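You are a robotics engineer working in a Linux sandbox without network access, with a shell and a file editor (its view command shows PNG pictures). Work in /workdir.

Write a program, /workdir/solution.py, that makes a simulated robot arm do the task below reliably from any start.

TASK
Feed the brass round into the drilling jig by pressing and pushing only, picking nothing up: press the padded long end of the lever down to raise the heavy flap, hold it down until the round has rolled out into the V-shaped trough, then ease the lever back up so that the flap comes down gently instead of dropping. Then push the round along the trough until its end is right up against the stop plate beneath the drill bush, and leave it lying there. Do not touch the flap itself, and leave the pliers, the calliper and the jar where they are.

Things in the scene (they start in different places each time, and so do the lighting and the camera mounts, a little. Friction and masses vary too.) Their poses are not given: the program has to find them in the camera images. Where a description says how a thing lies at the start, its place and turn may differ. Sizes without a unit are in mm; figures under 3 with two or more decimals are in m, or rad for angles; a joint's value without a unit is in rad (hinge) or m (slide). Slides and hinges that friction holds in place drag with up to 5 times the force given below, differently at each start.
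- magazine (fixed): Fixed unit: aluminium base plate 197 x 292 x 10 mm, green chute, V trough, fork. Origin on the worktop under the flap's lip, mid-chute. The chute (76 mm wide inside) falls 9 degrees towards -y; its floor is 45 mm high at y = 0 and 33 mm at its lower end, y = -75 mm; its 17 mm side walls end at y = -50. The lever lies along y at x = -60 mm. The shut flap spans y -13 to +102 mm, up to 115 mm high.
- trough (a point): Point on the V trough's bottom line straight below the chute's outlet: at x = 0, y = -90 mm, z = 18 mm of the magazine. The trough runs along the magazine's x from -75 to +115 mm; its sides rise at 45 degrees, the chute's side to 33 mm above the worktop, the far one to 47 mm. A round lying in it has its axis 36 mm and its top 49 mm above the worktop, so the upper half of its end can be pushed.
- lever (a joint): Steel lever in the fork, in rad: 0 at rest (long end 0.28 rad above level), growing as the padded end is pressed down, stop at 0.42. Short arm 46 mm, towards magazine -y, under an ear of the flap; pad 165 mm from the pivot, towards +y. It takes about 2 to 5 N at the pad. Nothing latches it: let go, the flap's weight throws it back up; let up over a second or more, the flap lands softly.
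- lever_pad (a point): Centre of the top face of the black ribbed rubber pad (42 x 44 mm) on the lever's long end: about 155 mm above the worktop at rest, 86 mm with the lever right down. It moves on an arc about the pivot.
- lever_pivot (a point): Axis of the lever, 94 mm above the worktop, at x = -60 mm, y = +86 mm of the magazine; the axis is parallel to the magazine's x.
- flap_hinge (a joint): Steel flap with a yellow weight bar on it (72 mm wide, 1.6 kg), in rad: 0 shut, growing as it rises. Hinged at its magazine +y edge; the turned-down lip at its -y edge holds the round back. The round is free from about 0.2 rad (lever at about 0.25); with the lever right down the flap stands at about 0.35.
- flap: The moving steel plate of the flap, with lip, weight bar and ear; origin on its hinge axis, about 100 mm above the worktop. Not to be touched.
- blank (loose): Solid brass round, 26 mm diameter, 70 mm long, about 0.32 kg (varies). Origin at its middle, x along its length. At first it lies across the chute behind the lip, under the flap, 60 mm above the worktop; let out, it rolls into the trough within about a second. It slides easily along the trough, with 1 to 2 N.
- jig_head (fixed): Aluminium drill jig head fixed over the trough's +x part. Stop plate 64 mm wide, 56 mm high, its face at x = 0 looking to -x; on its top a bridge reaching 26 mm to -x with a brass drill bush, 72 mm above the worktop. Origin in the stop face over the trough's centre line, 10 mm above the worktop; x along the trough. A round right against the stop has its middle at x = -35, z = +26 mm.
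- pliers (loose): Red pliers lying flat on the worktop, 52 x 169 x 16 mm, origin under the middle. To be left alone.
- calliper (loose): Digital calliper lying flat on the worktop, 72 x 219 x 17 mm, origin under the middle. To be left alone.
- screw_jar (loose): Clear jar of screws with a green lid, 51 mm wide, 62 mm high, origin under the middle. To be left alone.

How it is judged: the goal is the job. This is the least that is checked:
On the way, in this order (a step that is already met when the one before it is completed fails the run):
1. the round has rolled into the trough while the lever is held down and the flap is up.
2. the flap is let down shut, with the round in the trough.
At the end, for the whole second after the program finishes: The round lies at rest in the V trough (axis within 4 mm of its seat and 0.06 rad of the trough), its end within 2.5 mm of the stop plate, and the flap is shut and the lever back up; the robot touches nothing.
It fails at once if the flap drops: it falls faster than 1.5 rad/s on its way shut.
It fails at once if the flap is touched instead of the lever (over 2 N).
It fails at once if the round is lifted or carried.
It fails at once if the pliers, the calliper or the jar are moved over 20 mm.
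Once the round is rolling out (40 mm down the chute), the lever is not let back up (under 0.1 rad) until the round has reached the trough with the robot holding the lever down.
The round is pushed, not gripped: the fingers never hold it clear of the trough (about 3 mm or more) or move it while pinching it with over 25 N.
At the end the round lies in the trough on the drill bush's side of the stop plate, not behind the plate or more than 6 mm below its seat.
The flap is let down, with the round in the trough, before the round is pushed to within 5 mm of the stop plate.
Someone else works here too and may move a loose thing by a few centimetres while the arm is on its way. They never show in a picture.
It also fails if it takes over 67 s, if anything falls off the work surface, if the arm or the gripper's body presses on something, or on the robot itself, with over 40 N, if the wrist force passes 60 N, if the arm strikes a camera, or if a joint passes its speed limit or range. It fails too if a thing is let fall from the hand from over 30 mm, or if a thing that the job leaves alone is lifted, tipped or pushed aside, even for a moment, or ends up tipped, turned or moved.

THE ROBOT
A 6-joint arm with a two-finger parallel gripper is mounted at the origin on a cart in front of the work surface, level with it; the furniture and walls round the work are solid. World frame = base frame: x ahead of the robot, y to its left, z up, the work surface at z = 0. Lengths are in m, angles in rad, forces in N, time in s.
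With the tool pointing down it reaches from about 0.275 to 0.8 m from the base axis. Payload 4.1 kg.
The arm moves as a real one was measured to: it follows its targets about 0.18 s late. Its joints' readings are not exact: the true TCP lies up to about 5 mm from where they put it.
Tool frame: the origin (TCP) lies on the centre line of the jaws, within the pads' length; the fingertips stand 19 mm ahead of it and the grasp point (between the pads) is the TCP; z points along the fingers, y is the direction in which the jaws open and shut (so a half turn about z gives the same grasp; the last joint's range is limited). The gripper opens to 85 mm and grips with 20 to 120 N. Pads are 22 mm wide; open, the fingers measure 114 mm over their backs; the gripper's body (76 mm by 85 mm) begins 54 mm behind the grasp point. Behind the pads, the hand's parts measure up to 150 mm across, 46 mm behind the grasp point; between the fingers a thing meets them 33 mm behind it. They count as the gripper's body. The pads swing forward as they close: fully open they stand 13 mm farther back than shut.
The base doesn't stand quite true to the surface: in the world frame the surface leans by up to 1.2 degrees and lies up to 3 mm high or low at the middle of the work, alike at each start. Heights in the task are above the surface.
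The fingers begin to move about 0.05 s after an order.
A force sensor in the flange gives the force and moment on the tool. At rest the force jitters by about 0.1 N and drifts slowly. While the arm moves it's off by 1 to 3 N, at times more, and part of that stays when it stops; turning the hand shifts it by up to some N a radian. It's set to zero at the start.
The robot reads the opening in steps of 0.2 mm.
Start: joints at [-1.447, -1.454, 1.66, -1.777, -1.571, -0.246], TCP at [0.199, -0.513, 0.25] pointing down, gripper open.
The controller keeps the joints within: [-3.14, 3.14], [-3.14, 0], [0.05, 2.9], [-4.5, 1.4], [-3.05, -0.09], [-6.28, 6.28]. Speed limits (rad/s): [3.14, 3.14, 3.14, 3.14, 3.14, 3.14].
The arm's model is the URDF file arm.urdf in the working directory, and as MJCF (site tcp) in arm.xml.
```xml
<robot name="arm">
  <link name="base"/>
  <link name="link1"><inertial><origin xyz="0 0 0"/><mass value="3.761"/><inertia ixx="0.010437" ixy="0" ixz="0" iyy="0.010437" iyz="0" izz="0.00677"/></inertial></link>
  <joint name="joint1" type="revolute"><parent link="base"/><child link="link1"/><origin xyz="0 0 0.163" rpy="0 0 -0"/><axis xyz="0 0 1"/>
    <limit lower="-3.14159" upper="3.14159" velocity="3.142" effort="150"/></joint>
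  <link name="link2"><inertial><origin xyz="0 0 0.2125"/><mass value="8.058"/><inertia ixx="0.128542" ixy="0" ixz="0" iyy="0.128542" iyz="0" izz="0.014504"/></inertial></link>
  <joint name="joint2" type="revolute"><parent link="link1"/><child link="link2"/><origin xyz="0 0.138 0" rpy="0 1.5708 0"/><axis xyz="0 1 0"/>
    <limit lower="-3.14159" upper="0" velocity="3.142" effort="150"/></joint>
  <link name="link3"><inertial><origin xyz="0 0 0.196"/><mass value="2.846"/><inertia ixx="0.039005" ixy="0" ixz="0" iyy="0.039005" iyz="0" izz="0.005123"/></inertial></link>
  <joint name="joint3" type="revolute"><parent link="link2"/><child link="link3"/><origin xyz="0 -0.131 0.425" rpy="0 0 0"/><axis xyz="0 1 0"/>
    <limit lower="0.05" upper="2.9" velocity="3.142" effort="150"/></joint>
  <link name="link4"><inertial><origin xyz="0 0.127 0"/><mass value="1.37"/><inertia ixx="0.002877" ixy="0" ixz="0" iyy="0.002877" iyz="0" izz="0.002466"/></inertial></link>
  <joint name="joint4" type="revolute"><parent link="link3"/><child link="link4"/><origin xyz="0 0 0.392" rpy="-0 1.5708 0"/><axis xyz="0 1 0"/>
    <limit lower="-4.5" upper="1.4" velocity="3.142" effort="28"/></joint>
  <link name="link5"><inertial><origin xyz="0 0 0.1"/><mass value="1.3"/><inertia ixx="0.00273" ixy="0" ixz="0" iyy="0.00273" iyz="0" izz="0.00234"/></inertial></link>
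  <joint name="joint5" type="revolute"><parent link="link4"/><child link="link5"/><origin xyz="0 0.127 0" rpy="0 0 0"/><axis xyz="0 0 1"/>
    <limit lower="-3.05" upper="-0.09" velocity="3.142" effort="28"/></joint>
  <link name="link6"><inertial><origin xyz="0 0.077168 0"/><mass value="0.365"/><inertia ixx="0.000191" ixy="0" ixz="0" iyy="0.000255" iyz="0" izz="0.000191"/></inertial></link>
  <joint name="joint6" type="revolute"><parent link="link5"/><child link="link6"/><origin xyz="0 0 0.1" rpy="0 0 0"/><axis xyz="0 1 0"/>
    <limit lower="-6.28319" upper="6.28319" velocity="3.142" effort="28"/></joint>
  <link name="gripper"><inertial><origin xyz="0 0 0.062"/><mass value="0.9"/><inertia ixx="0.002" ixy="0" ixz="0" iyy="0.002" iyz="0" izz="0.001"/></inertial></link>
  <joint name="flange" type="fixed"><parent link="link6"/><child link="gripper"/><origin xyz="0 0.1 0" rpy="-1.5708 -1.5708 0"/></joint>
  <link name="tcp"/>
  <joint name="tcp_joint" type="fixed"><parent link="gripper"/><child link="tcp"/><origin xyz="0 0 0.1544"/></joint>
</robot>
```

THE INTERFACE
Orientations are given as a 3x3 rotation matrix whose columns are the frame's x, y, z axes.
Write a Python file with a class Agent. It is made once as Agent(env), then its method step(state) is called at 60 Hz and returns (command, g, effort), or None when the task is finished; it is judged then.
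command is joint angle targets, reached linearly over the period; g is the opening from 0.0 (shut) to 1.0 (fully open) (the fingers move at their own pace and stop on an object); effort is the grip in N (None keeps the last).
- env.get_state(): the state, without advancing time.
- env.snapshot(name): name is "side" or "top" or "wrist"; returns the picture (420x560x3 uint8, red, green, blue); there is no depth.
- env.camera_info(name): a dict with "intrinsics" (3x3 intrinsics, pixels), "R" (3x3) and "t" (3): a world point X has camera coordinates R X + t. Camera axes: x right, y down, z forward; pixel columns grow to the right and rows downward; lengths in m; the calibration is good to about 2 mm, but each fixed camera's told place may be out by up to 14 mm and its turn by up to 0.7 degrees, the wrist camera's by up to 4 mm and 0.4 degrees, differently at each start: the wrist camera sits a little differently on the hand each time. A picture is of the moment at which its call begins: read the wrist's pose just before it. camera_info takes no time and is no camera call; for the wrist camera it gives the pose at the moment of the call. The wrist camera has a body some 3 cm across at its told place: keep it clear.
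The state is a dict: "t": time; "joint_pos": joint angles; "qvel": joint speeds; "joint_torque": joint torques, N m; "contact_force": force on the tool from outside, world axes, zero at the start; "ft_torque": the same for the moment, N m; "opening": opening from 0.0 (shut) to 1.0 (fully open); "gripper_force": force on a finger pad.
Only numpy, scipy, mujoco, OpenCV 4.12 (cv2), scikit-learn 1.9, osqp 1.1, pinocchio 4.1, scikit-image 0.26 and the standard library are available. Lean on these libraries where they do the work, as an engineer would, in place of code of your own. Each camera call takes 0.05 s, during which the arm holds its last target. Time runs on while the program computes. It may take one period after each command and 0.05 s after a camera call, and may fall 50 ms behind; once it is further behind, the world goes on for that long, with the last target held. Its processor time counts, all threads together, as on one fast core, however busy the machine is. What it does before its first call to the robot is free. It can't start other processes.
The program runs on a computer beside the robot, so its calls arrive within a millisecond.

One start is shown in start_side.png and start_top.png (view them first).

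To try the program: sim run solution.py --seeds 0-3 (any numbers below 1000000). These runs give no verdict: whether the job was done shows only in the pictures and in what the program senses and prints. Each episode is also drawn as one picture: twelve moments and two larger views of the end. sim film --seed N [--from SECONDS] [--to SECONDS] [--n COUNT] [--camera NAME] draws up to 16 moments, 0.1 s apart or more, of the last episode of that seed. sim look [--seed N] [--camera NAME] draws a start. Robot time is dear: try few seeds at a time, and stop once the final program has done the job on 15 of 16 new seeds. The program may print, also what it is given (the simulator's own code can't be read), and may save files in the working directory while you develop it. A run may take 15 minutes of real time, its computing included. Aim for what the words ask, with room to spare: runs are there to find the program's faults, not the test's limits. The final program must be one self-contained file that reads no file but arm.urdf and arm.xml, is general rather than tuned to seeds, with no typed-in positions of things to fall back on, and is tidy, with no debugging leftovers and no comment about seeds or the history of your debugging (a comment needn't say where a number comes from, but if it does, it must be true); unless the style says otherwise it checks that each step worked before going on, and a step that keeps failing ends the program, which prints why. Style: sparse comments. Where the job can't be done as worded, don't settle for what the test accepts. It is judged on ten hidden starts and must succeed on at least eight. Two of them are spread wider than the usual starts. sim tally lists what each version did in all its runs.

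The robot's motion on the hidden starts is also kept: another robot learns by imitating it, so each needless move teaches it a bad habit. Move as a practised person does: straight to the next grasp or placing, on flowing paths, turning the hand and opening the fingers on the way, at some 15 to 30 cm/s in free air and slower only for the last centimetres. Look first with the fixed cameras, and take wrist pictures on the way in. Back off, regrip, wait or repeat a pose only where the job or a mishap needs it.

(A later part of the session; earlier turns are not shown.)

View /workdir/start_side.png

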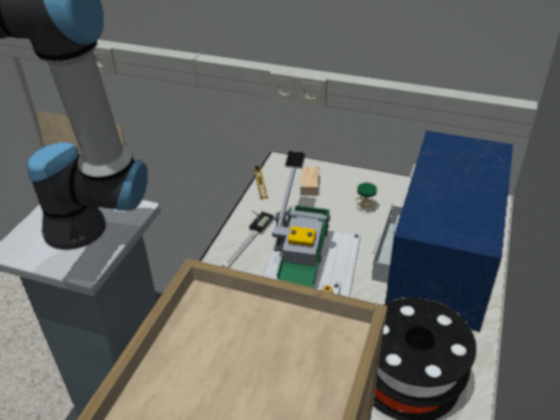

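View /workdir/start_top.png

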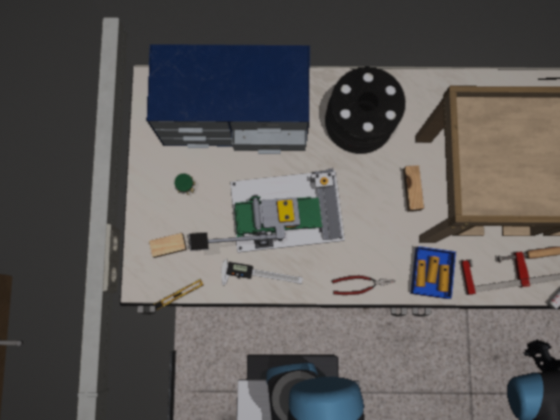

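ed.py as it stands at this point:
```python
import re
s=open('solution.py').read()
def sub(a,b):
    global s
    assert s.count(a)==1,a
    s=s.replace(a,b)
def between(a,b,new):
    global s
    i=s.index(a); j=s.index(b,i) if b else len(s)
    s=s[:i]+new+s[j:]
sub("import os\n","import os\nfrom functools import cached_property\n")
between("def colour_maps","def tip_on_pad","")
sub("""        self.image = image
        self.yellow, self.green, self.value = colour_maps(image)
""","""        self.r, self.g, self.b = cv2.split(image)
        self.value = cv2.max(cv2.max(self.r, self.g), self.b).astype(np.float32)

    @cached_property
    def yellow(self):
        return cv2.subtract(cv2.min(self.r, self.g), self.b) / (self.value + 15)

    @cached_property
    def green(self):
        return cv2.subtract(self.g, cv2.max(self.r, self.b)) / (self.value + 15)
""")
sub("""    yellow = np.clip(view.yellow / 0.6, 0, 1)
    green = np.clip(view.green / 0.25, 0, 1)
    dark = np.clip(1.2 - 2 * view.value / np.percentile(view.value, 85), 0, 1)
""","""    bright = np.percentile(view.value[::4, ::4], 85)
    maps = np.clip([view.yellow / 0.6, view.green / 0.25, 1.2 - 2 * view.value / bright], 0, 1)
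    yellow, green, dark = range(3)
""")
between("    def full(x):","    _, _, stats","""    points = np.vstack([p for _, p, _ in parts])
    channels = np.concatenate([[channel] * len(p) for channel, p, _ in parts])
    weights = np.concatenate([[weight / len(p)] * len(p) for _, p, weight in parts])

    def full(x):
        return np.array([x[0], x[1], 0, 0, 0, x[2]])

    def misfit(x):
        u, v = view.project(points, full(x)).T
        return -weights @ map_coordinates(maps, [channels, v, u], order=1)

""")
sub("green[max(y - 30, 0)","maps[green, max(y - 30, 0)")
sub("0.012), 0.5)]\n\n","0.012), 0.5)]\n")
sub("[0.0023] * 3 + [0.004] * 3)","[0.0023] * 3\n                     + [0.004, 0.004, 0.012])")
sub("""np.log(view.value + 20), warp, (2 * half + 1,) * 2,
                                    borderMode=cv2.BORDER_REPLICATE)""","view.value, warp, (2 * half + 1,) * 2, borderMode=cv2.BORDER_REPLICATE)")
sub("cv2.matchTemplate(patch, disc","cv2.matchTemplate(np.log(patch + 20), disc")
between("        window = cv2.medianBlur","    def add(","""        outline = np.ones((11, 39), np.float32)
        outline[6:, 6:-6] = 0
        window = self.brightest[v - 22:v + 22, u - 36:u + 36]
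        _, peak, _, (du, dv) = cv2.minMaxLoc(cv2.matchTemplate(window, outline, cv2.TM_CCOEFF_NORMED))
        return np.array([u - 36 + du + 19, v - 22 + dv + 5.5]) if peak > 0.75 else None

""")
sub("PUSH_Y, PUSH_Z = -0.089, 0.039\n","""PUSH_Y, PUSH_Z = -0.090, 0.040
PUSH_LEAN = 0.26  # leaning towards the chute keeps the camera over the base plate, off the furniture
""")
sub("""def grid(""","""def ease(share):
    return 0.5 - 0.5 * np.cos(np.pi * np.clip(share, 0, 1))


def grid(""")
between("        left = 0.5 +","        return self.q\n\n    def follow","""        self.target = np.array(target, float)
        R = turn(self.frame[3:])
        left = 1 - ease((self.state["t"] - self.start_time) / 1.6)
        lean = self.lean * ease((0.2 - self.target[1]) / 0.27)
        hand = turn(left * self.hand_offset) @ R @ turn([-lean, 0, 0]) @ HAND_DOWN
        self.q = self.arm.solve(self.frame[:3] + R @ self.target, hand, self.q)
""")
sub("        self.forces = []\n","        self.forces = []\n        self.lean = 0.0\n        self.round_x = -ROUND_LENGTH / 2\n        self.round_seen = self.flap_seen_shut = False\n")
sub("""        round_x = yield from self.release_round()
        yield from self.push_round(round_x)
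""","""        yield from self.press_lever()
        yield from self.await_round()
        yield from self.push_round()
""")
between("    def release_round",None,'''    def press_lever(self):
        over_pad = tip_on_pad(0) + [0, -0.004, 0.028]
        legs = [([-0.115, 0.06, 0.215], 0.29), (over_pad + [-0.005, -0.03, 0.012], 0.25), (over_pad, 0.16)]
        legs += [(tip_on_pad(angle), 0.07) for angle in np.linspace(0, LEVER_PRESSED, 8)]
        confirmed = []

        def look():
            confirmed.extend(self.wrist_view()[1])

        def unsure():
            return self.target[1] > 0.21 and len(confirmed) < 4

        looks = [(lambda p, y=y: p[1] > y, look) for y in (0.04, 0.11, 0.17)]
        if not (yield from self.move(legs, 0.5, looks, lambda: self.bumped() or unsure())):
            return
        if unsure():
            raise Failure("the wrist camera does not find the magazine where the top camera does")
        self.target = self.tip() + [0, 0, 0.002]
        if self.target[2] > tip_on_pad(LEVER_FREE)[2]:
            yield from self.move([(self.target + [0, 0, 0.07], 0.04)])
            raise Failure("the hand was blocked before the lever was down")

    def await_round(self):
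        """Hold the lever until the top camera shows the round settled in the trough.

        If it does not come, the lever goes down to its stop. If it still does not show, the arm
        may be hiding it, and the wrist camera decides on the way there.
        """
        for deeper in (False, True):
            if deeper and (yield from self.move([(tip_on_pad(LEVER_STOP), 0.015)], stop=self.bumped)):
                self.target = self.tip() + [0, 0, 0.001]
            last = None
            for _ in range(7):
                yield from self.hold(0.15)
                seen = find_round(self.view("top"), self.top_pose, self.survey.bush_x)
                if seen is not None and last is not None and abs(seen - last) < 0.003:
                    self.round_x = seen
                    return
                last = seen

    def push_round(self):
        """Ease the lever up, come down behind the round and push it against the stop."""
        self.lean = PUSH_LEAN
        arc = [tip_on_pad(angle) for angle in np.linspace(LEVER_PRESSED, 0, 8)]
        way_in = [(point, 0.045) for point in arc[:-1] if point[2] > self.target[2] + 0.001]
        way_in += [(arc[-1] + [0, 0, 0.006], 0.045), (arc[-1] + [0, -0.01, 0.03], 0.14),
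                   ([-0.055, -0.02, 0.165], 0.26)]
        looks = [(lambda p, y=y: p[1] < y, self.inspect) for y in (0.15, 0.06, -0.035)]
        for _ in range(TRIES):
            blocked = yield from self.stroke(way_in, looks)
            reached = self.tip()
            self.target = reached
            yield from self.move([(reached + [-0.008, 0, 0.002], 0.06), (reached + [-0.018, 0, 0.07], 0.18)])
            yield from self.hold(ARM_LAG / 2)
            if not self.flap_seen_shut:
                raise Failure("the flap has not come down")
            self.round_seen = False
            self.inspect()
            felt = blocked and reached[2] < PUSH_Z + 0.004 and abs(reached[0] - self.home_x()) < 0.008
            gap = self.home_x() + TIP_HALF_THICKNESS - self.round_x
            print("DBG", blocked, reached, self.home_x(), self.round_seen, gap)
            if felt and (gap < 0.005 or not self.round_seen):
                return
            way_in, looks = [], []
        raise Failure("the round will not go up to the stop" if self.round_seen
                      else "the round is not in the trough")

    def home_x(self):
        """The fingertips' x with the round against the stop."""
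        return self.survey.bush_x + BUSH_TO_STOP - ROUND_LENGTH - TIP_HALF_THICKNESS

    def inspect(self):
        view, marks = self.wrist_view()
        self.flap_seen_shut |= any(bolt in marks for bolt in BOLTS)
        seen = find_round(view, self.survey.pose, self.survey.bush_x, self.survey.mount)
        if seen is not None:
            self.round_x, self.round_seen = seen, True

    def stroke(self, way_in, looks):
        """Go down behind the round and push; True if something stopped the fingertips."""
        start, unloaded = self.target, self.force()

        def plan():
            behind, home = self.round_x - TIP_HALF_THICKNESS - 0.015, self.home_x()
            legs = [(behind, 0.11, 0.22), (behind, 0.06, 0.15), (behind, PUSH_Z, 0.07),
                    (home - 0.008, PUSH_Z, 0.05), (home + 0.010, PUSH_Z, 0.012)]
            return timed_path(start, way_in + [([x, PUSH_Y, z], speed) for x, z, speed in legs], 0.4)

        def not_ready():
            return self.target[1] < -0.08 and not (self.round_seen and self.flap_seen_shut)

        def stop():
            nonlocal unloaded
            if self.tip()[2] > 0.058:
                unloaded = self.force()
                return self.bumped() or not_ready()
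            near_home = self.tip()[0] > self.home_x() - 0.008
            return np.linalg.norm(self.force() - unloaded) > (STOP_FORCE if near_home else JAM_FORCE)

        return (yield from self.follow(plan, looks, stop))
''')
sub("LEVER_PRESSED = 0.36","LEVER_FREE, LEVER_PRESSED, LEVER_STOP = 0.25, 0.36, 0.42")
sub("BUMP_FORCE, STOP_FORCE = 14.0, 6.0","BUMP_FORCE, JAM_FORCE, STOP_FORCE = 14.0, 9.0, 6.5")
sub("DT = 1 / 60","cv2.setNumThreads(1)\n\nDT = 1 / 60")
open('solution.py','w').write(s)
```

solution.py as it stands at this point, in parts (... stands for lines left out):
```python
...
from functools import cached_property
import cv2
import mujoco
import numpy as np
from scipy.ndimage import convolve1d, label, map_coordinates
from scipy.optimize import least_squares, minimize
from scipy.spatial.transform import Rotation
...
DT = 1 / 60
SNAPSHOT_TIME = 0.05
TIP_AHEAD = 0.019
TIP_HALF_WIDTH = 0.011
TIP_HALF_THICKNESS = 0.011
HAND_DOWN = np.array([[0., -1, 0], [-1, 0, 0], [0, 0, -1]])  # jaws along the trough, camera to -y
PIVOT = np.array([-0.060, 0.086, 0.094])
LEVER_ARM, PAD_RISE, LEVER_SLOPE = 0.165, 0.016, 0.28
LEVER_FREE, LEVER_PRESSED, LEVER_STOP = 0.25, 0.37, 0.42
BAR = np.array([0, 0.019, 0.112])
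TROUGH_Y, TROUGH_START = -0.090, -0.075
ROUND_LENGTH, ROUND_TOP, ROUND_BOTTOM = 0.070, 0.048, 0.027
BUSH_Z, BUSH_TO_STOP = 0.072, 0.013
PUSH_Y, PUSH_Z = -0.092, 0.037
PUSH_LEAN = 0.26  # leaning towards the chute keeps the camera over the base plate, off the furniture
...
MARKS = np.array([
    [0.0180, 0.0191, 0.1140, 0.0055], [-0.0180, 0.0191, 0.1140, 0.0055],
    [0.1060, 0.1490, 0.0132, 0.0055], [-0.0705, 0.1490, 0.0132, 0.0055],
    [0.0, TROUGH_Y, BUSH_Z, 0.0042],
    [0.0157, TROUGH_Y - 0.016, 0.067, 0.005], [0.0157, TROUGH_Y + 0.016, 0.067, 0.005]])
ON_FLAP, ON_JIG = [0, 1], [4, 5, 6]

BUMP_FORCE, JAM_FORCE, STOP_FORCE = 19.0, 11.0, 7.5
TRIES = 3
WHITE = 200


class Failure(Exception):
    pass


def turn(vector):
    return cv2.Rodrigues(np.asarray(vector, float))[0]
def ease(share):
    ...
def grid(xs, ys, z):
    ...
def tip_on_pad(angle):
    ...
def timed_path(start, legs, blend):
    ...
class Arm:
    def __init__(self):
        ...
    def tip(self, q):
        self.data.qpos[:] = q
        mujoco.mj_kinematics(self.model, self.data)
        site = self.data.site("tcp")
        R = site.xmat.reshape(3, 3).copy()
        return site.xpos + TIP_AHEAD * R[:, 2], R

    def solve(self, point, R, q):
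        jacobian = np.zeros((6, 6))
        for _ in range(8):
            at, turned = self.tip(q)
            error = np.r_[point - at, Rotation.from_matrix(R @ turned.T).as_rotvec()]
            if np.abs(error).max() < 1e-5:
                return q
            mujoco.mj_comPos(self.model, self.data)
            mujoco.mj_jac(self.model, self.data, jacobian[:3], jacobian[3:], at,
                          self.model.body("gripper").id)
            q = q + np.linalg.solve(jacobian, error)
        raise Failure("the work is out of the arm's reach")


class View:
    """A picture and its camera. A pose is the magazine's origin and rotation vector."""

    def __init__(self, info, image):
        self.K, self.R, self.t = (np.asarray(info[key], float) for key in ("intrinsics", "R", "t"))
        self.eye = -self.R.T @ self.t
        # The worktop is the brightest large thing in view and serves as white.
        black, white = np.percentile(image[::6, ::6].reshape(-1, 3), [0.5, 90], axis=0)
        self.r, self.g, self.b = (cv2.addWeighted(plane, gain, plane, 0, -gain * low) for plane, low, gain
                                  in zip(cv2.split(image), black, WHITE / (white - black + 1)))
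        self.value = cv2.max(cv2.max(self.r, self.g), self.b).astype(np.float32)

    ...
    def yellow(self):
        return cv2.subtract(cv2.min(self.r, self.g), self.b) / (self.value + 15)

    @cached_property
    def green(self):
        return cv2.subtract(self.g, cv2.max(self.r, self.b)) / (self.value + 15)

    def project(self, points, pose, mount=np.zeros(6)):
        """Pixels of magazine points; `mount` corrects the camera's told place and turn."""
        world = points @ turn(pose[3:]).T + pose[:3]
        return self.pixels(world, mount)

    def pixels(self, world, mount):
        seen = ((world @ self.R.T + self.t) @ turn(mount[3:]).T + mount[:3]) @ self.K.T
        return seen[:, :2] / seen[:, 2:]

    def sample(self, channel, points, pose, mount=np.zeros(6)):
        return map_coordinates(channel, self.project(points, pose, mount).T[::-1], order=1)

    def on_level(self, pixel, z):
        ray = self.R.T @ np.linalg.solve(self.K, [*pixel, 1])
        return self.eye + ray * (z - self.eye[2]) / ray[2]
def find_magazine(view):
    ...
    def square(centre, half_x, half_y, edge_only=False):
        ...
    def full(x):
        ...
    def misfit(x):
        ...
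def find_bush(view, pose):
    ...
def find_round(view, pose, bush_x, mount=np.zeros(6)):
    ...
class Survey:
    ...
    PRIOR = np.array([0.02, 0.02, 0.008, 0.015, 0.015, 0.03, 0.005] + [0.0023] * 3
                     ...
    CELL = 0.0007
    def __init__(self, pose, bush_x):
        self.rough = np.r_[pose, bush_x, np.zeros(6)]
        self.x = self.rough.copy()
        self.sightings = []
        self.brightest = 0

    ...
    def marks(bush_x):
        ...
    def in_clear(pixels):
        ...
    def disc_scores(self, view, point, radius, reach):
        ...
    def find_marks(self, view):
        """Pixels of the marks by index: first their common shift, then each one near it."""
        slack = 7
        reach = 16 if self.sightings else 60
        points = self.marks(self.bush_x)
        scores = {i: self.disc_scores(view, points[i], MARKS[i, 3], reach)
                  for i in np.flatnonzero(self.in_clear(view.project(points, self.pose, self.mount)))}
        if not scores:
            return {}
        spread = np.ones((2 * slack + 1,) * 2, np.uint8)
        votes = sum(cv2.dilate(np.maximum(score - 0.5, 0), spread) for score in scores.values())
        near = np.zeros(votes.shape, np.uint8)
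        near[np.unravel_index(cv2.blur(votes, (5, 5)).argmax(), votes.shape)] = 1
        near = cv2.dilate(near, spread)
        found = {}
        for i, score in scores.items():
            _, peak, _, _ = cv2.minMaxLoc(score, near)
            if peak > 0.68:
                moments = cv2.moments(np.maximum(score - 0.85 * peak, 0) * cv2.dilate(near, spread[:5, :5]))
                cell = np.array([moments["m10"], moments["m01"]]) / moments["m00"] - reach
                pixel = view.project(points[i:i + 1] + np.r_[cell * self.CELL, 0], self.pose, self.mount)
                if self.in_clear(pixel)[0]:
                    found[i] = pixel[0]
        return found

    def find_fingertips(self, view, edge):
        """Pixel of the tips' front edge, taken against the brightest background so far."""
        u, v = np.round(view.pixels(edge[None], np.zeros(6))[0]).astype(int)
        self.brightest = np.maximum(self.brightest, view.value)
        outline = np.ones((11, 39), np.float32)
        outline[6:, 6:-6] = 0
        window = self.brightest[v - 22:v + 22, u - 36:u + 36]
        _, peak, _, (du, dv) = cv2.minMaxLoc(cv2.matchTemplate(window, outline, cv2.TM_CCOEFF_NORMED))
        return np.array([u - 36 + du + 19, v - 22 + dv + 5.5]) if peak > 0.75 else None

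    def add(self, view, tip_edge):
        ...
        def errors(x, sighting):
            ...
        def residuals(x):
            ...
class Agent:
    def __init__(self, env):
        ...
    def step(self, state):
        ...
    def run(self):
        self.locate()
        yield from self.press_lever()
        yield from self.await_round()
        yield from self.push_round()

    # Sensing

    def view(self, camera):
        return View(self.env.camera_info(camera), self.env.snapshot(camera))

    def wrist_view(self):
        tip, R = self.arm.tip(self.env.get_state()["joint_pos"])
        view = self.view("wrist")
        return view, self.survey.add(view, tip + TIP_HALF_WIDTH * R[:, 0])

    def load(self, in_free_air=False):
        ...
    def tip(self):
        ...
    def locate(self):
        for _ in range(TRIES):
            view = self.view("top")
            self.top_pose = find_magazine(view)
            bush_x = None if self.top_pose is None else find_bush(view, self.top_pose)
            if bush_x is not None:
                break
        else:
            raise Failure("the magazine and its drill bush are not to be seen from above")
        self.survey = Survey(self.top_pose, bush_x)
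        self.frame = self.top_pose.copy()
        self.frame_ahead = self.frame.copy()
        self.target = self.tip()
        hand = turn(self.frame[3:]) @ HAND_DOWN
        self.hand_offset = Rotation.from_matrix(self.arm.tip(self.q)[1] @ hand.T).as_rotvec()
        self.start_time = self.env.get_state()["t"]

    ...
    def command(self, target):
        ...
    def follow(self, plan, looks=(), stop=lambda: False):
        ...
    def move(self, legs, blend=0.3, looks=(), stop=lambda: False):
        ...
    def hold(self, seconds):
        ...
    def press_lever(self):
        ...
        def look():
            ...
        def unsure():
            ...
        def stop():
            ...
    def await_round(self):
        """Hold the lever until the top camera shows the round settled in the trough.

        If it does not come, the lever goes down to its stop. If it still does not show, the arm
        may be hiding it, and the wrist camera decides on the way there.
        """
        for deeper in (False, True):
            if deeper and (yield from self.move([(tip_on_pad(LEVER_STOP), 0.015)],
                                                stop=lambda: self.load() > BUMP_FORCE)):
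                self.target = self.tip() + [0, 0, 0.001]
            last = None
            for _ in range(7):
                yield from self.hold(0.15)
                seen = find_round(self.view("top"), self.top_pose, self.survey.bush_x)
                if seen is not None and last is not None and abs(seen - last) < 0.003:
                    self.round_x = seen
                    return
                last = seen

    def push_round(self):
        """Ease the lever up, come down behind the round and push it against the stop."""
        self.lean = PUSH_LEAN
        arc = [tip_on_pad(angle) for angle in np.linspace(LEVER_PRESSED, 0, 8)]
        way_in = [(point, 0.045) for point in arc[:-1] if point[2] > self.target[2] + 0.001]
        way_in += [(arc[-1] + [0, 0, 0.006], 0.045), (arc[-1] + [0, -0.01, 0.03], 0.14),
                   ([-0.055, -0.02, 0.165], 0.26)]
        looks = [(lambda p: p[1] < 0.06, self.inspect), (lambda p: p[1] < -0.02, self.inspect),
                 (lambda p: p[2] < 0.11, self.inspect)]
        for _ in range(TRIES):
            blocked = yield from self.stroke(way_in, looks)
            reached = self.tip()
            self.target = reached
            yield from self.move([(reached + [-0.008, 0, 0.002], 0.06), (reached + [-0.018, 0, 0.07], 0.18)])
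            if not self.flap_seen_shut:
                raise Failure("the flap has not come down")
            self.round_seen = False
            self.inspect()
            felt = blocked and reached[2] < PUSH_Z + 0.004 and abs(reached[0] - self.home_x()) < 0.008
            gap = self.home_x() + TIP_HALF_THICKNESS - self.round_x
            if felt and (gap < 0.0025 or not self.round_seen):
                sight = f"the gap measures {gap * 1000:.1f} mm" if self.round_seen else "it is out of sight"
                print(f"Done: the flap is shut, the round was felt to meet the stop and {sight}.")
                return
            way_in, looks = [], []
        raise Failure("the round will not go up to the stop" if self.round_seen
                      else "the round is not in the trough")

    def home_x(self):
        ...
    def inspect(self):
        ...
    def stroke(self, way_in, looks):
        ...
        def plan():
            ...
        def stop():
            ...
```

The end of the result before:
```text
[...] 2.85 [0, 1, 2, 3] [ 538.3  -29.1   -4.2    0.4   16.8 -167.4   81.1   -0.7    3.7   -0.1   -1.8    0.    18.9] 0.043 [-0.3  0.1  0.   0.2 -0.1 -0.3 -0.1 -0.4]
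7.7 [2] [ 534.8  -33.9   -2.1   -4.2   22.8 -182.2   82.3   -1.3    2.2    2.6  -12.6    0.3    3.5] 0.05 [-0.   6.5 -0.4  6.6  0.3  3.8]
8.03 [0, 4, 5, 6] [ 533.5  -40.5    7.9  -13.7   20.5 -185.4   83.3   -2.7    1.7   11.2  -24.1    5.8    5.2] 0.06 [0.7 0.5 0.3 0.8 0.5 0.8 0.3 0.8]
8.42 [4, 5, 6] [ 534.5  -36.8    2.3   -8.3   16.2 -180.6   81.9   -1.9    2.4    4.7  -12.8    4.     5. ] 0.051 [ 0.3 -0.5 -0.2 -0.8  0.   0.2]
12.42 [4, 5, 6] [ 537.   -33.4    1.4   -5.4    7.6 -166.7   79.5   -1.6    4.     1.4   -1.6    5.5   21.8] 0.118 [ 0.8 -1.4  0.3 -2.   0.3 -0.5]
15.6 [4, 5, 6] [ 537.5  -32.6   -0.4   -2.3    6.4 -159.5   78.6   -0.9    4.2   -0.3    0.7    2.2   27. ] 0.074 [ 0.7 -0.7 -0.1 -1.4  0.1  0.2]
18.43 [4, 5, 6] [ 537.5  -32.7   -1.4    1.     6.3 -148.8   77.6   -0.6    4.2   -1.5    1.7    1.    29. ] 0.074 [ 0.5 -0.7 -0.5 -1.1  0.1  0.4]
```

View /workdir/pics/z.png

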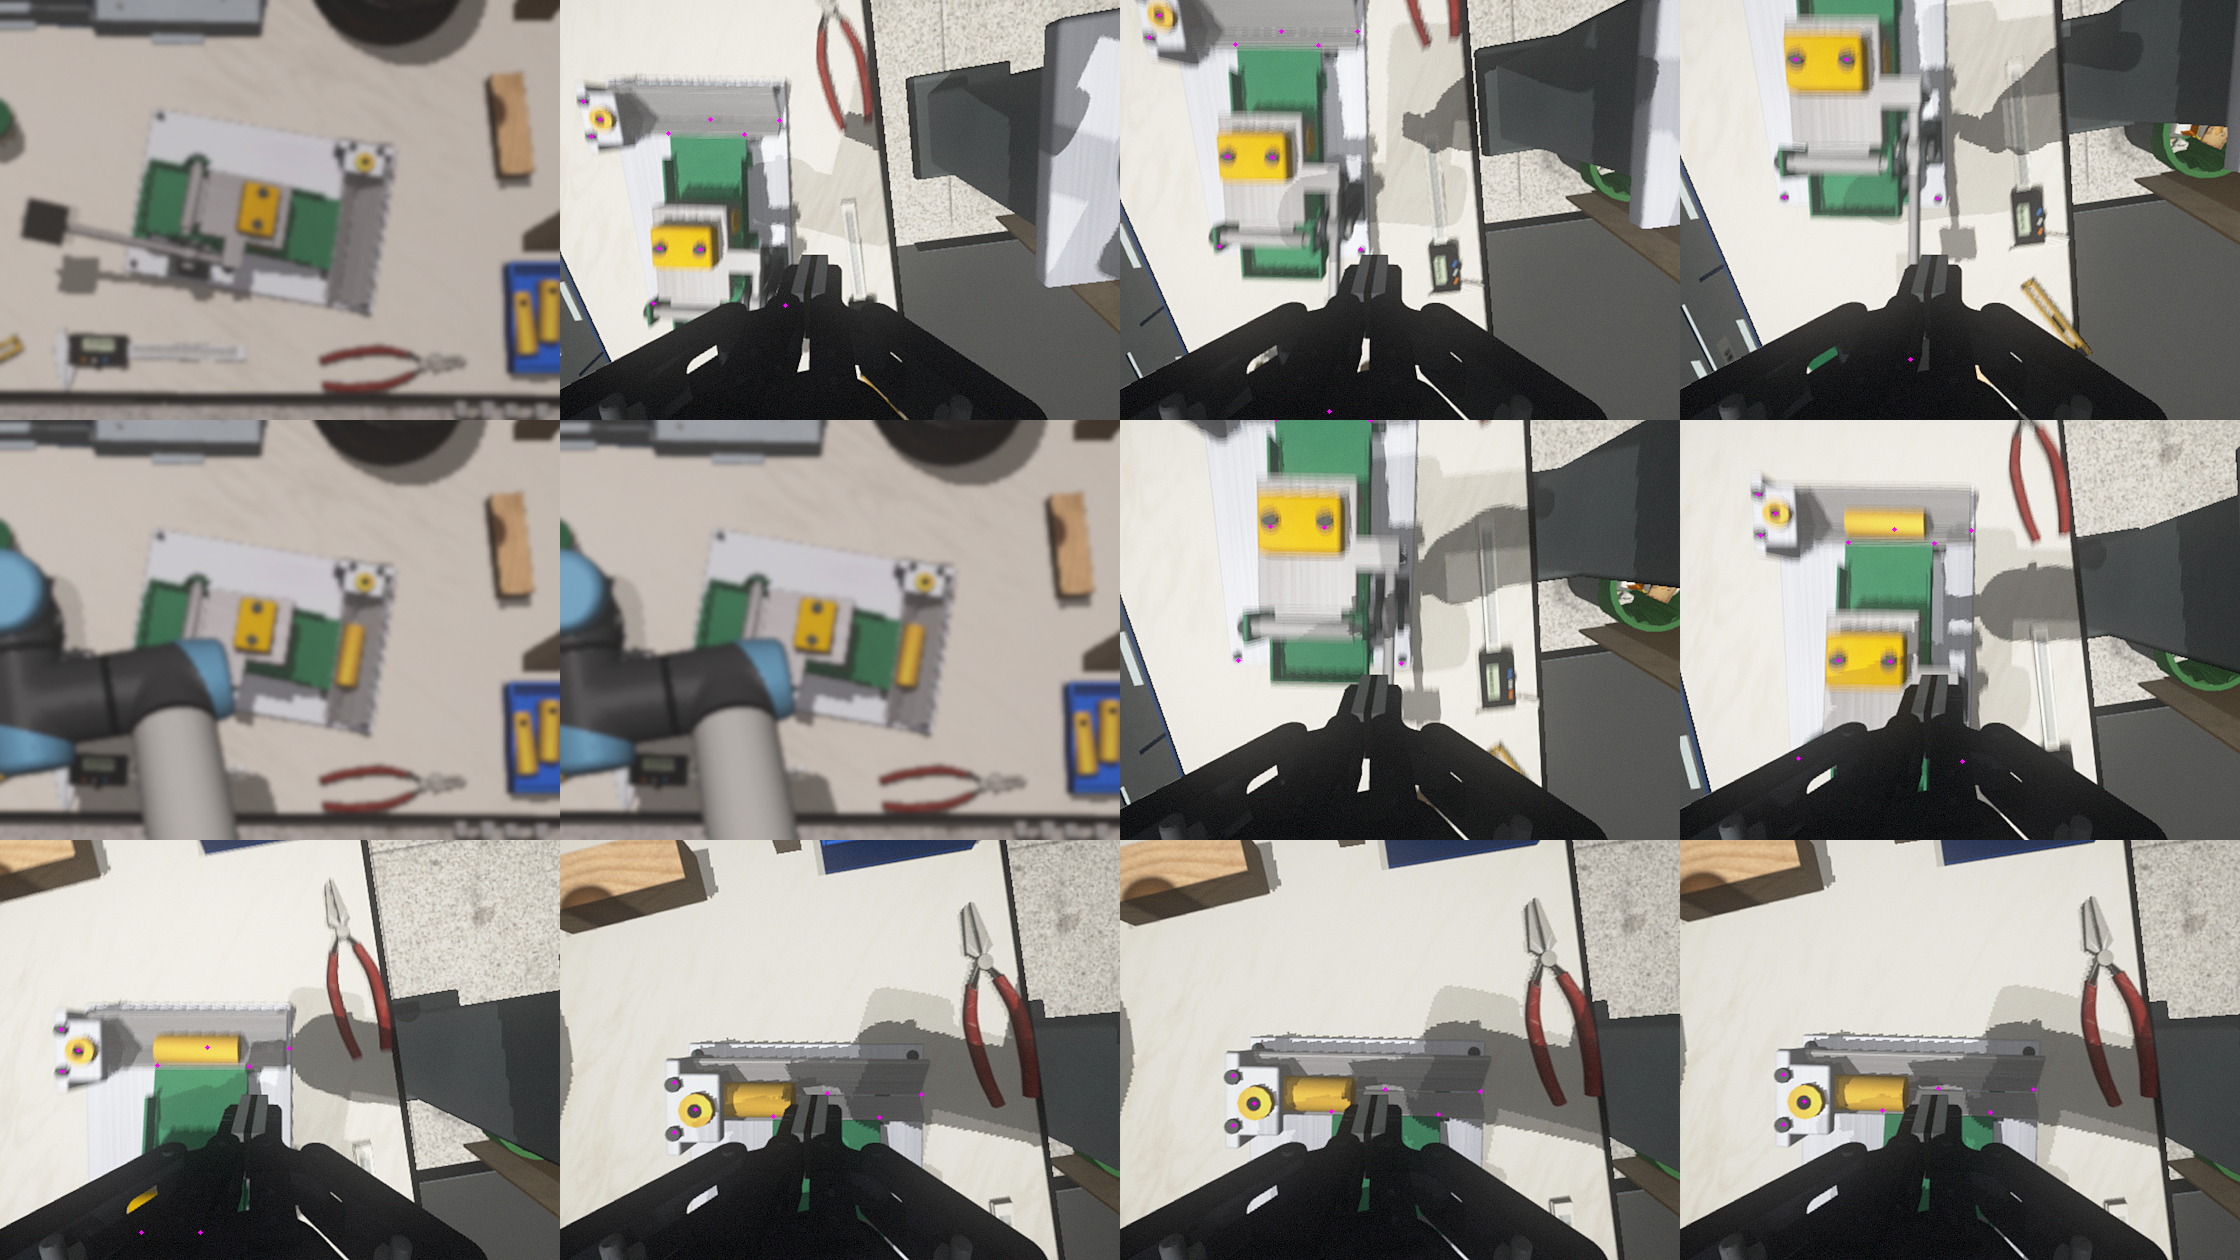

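```bash
cd /workdir; cat > ed6.py <<'E'
exec(open('ed.py').read().split('sub("import os')[0])
sub('''    def solve(self''','''    def motion(self, q, qvel):
        """The hand's velocity as a 3x4 matrix that gives the velocity of a world point on it."""
        (p0, R0), (p1, R1) = self.tip(q - qvel * DT), self.tip(q)
        spin = R1 @ R0.T
        return np.c_[spin - np.eye(3), p1 - spin @ p0] / DT

    def solve(self''')
sub("def __init__(self, info, image):\n","def __init__(self, info, image, motion=np.zeros((3, 4))):\n        self.motion = motion\n")
sub('''        """Pixels of magazine points; `mount` corrects the camera's told place and turn."""
        world = points @ turn(pose[3:]).T + pose[:3]
        return self.pixels(world, mount)
''','''        """Pixels of magazine points.

        `mount` corrects the camera's told place and turn, and ends with the time by which a
        motion-blurred picture trails the camera.
        """
        world = points @ turn(pose[3:]).T + pose[:3]
        return self.pixels(world + mount[6] * (world @ self.motion[:, :3].T + self.motion[:, 3]), mount)
''')
sub("turn(mount[3:])","turn(mount[3:6])")
s=s.replace("mount=np.zeros(6)","mount=AS_TOLD")
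sub("edge[None], np.zeros(6)","edge[None], AS_TOLD")
sub("bush_x, np.zeros(6)]","bush_x, AS_TOLD]")
sub("WHITE = 200\n","WHITE = 200\nAS_TOLD = np.zeros(7)\n")
between("    PRIOR =","    CELL","""    PRIOR = np.r_[0.02, 0.02, 0.008, 0.015, 0.015, 0.03, 0.005,
                  0.0023, 0.0023, 0.0023, 0.004, 0.004, 0.012, 0.008]
""")
between("    def view(self, camera)","        return view, self.survey.add","""    def top_view(self):
        return View(self.env.camera_info("top"), self.env.snapshot("top"))

    def wrist_view(self):
        state = self.env.get_state()
        view = View(self.env.camera_info("wrist"), self.env.snapshot("wrist"),
                    self.arm.motion(state["joint_pos"], state["qvel"]))
        tip, R = self.arm.tip(state["joint_pos"])
""")
s=s.replace('self.view("top")','self.top_view()')
sub("reach = 16 if","reach = 22 if")
open('solution.py','w').write(s)
E
python3 ed6.py
cat > rep2.py <<'E'
import pickle,glob,sys,time
import solution
from solution import *
np.set_printoptions(precision=1,suppress=True,linewidth=220)
A=Arm(); pk=[]; mm=cv2.minMaxLoc
class C:
    def __getattr__(s,n): return getattr(cv2,n)
    def minMaxLoc(s,*a): r=mm(*a); pk.append(round(r[1],2)); return r
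solution.cv2=C()
for f in sorted(glob.glob('d/run_*')+glob.glob('d/flt_*')):
    D=pickle.load(open(f,'rb')); print(f)
    n,c,im,st=D['pics'][0]; v=View(c,im); p=find_magazine(v); S=Survey(p,find_bush(v,p)); k=0
    for n,c,im,st in D['pics'][1:]:
        if n=='top': continue
        t=time.process_time(); v=View(c,im,A.motion(st['joint_pos'],st['qvel'])); a,R=A.tip(st['joint_pos']); pk.clear(); ok=S.add(v,a+.011*R[:,0]); t=time.process_time()-t;k+=1
        if '0.534' in f or k in(3,6,7) or len(sys.argv)>1: print('  ',''.join(map(str,ok)).ljust(6),S.x*1e3,pk,round(t,3))
E
python3 rep2.py
```

```text
d/flt_0.602_0.077.pkl
   0123   [595.5  75.9  -3.4   4.9  11.2 -96.7  65.2  -1.7   1.8  -0.1  -0.9  -0.2  15.6  -1.6] [0.86, 0.88, 0.91, 0.89, 0.95] 0.075
   456    [596.   75.2  -3.5   4.1  11.  -98.2  65.4  -1.3   1.8  -0.   -1.2   0.4  14.9  -0. ] [0.97, 0.79, 0.8, 0.94] 0.054
   456    [595.4  75.2  -3.8   4.3  11.9 -99.9  65.8  -1.8   1.8   0.1  -1.1   0.2  13.6  -0.2] [0.96, 0.8, 0.78, 0.94] 0.071
d/flt_0.610_-0.024.pkl
   0123   [607.9 -18.2  -4.2   5.8  13.7 103.1  78.1  -1.6   2.3  -0.1  -1.7  -0.4  20.1   2.6] [0.9, 0.94, 0.9, 0.91, 0.94] 0.064
   456    [608.3 -18.3  -4.5   5.7  13.4 103.3  78.5  -1.7   2.2  -0.2  -2.2   0.4  21.4   3.2] [0.97, 0.86, 0.87, 0.94] 0.06
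   456    [608.4 -18.3  -4.6   5.3  12.6 102.7  78.5  -1.7   2.2  -0.3  -1.8   0.3  20.3   3.3] [0.97, 0.83, 0.83, 0.94] 0.058
d/run_0.534_-0.050.pkl
   01456  [ 539.   -31.5   -4.5    1.9    5.6 -183.8   79.1   -1.     3.4   -0.2   -1.9   -0.     2.     0.9] [0.87, 0.91, 0.57, 0.85, 0.75, 0.79, 0.88] 0.037
   01246  [ 539.1  -30.4   -5.6   -8.5   14.1 -170.6   80.2   -0.7    3.7    0.    -1.8   -0.2   15.8    1. ] [0.87, 0.9, 0.73, 0.84, 0.81, 0.94] 0.031
   0123   [ 538.2  -29.3   -4.1    0.4   16.8 -167.4   81.1   -0.7    3.7   -0.1   -1.8    0.    19.     0.9] [0.87, 0.9, 0.87, 0.83, 0.96] 0.027
   012    [ 536.7  -32.1   -3.8    1.    15.4 -167.5   81.    -0.7    3.7   -0.    -1.9   -0.    17.8   10.9] [0.88, 0.9, 0.83, 0.96] 0.04
   01456  [ 537.1  -31.7   -3.9    1.1   15.5 -167.1   81.4   -0.8    3.7   -0.4   -1.9    0.7   19.6   10.8] [0.88, 0.88, 0.84, 0.75, 0.79, 0.97] 0.038
   456    [ 537.2  -31.8   -4.1    0.5   14.2 -166.8   81.1   -0.8    3.7   -0.5   -1.6    0.6   18.7   10.7] [0.88, 0.81, 0.83, 0.97] 0.032
   456    [ 537.5  -31.6   -4.2   -0.    11.8 -164.7   80.6   -0.7    3.8   -0.7   -0.8    0.5   19.5   11.1] [0.98, 0.87, 0.82, 0.97] 0.05
   456    [ 537.5  -31.6   -4.1    0.8   10.8 -165.3   80.8   -0.8    3.8   -0.5   -0.9    0.5   18.4   11.3] [0.98, 0.86, 0.83, 0.97] 0.042
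   456    [ 537.9  -31.6   -4.6    0.2    8.8 -168.1   81.    -0.8    3.8   -0.3   -1.     0.4   16.3   12. ] [0.98, 0.86, 0.83, 0.97] 0.044
d/run_0.553_-0.069.pkl
   0123   [ 546.6  -70.4   -3.     3.2    7.9 -175.4   77.7    0.7    3.7   -0.2   -1.9    0.3   15.8   -1.5] [0.87, 0.9, 0.9, 0.89, 0.95] 0.033
   0456   [ 545.7  -70.8   -2.9    2.5    9.1 -177.5   78.     0.6    3.7   -0.    -1.7    0.1   13.2   -0.9] [0.84, 0.98, 0.88, 0.9, 0.95] 0.041
   456    [ 545.7  -70.6   -3.     1.5    7.7 -177.1   77.4    0.6    3.7   -0.4   -0.7    0.    11.4   -0.3] [0.98, 0.87, 0.84, 0.95] 0.052
d/run_0.555_0.033.pkl
   0123   [564.1  13.6  -3.5   6.4   9.6 161.7  65.8  -3.1   2.6  -0.4  -1.5  -1.   14.5  -0.6] [0.88, 0.9, 0.88, 0.82, 0.92] 0.049
   456    [564.1  13.4  -3.8   7.2  10.6 159.7  66.   -3.2   2.6  -0.3  -1.7  -0.7  12.9  -0.4] [0.97, 0.77, 0.78, 0.91] 0.048
   456    [564.2  13.7  -4.2   7.7  10.2 160.   66.   -3.2   2.7  -0.4  -1.3  -0.3  13.2  -0.1] [0.97, 0.77, 0.77, 0.91] 0.039
d/run_0.559_-0.087.pkl
   0123   [ 571.5  -91.7   -7.     4.2    9.4 -152.8   72.7   -0.3   -0.5    0.5   -0.5   -0.1   14.8   -0.2] [0.84, 0.88, 0.89, 0.8, 0.97] 0.037
   456    [ 571.   -92.2   -6.6    3.5   11.1 -155.4   73.    -0.5   -0.5    0.9   -0.6    0.5   12.9   -0. ] [0.97, 0.85, 0.84, 0.97] 0.034
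   456    [ 571.2  -92.3   -6.9    2.9   10.  -156.3   73.1   -0.5   -0.5    0.8   -0.4    0.7   11.8   -0.1] [0.98, 0.87, 0.84, 0.97] 0.041
d/run_0.573_-0.114.pkl
   0123   [ 570.2 -104.7   -2.9    7.6    8.5   29.2   61.1   -0.2    1.8    0.    -1.7   -0.1   18.6    1.7] [0.84, 0.91, 0.9, 0.91, 0.96] 0.041
   456    [ 570.4 -104.2   -3.8    6.6    6.1   31.    60.3   -0.1    1.8   -0.6   -0.8   -0.7   15.5   -0.5] [0.96, 0.81, 0.81, 0.94] 0.048
   456    [ 570.6 -104.2   -3.6    6.1    4.4   31.5   60.1   -0.2    1.8   -0.6   -0.7   -0.1   15.2   -0.2] [0.94, 0.8, 0.82, 0.94] 0.044
d/run_0.582_0.013.pkl
   0123   [581.4  14.7  -1.5   4.8   9.8 -46.1  81.5   0.7   2.7  -0.2  -1.5   0.4  17.2  -0.8] [0.87, 0.88, 0.9, 0.85, 0.95] 0.038
   456    [581.2  14.5  -2.2   3.8   8.1 -46.3  81.2   0.7   2.7  -0.7  -1.    0.2  13.   -0.8] [0.96, 0.83, 0.83, 0.94] 0.036
   456    [581.4  14.6  -2.1   3.3   6.2 -44.8  80.9   0.6   2.7  -0.7  -0.7   0.5  13.1  -0.2] [0.97, 0.86, 0.81, 0.94] 0.049
d/run_0.597_0.107.pkl
   0123   [597.6 108.7  -3.6   1.3   8.6 -76.4  59.6   0.7  -1.7   0.5   0.5   0.3  21.9  -1. ] [0.87, 0.89, 0.92, 0.9, 0.94] 0.036
   456    [596.9 107.6  -3.5   2.   11.9 -83.   60.5   0.5  -1.4   0.9  -0.2   1.   18.6  -0.5] [0.98, 0.77, 0.8, 0.8] 0.044
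   456    [597.2 107.8  -3.7   1.4   9.8 -81.5  60.1   0.5  -1.3   0.6   0.4   1.1  18.5   0.1] [0.97, 0.8, 0.76, 0.81] 0.047
d/run_0.604_0.040.pkl
   0123   [ 588.7   35.7   -5.6    3.5   13.8 -150.2   72.9    0.2    3.7   -0.1   -1.9    0.5   19.5   -0.2] [0.86, 0.88, 0.92, 0.78, 0.95] 0.036
   456    [ 588.7   34.5   -5.8    1.3   11.8 -150.9   72.9    0.1    3.8    0.    -1.5    1.1   18.     3.4] [0.96, 0.84, 0.87, 0.96] 0.038
   456    [ 588.8   34.6   -5.9    0.9   10.5 -150.1   72.7    0.1    3.8   -0.2   -0.9    1.    17.9    3.8] [0.99, 0.82, 0.8, 0.96] 0.036
```

```bash
cd /workdir; cat > ed7.py <<'E'
exec(open('ed.py').read().split('sub("import os')[0])
sub("peak > 0.68","peak > 0.65")
between("            felt = blocked","                sight =","""            gap = self.home_x() + TIP_HALF_THICKNESS - self.round_x
            at_stop = gap < 0.0025 if self.round_seen else abs(reached[0] - self.home_x()) < 0.006
            if blocked and reached[2] < PUSH_Z + 0.004 and at_stop:
""")
open('solution.py','w').write(s)
E
python3 ed7.py; sim run solution.py --seeds 100 | grep -v drawn;  sim run solution.py --seeds 200-207 | grep -v 'printed'
```

```text
seed 100: ran (13.05 s)
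  peaks (forces smoothed over 0.04 s; joint_speed as a share of its limit): {'wrist_N': 14.8, 'joint_speed': 0.32}
  printed:
    Done: the flap is shut, the round was felt to meet the stop and the gap measures -0.7 mm.
1 run
seed 200: ran (13.35 s)
  peaks (forces smoothed over 0.04 s; joint_speed as a share of its limit): {'wrist_N': 14.02, 'joint_speed': 0.31}
    Done: the flap is shut, the round was felt to meet the stop and the gap measures -0.2 mm.
seed 201: ran (12.68 s)
  peaks (forces smoothed over 0.04 s; joint_speed as a share of its limit): {'wrist_N': 14.68, 'joint_speed': 0.27}
    Done: the flap is shut, the round was felt to meet the stop and the gap measures -0.5 mm.
seed 202: ran (12.97 s)
  peaks (forces smoothed over 0.04 s; joint_speed as a share of its limit): {'wrist_N': 14.47, 'joint_speed': 0.26}
    Done: the flap is shut, the round was felt to meet the stop and the gap measures 0.1 mm.
seed 203: ran (12.95 s)
  peaks (forces smoothed over 0.04 s; joint_speed as a share of its limit): {'wrist_N': 16.13, 'joint_speed': 0.3}
    Done: the flap is shut, the round was felt to meet the stop and the gap measures -0.7 mm.
seed 204: ran (12.82 s)
  peaks (forces smoothed over 0.04 s; joint_speed as a share of its limit): {'wrist_N': 14.7, 'joint_speed': 0.3}
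    Done: the flap is shut, the round was felt to meet the stop and the gap measures -0.0 mm.
seed 205: ran (12.85 s)
  peaks (forces smoothed over 0.04 s; joint_speed as a share of its limit): {'wrist_N': 12.96, 'joint_speed': 0.31}
    Done: the flap is shut, the round was felt to meet the stop and the gap measures 0.3 mm.
seed 206: ran (12.98 s)
  peaks (forces smoothed over 0.04 s; joint_speed as a share of its limit): {'wrist_N': 13.43, 'joint_speed': 0.3}
    Done: the flap is shut, the round was felt to meet the stop and the gap measures -4.0 mm.
seed 207: ran (13.3 s)
  peaks (forces smoothed over 0.04 s; joint_speed as a share of its limit): {'wrist_N': 13.46, 'joint_speed': 0.27}
    Done: the flap is shut, the round was felt to meet the stop and the gap measures -0.6 mm.
seed 200 drawn, picture: /workdir/pics/film_37_200.png
seed 201 drawn, picture: /workdir/pics/film_37_201.png
seed 202 drawn, picture: /workdir/pics/film_37_202.png
seed 203 drawn, picture: /workdir/pics/film_37_203.png
seed 204 drawn, picture: /workdir/pics/film_37_204.png
seed 205 drawn, picture: /workdir/pics/film_37_205.png
seed 206 drawn, picture: /workdir/pics/film_37_206.png
seed 207 drawn, picture: /workdir/pics/film_37_207.png
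8 run
```

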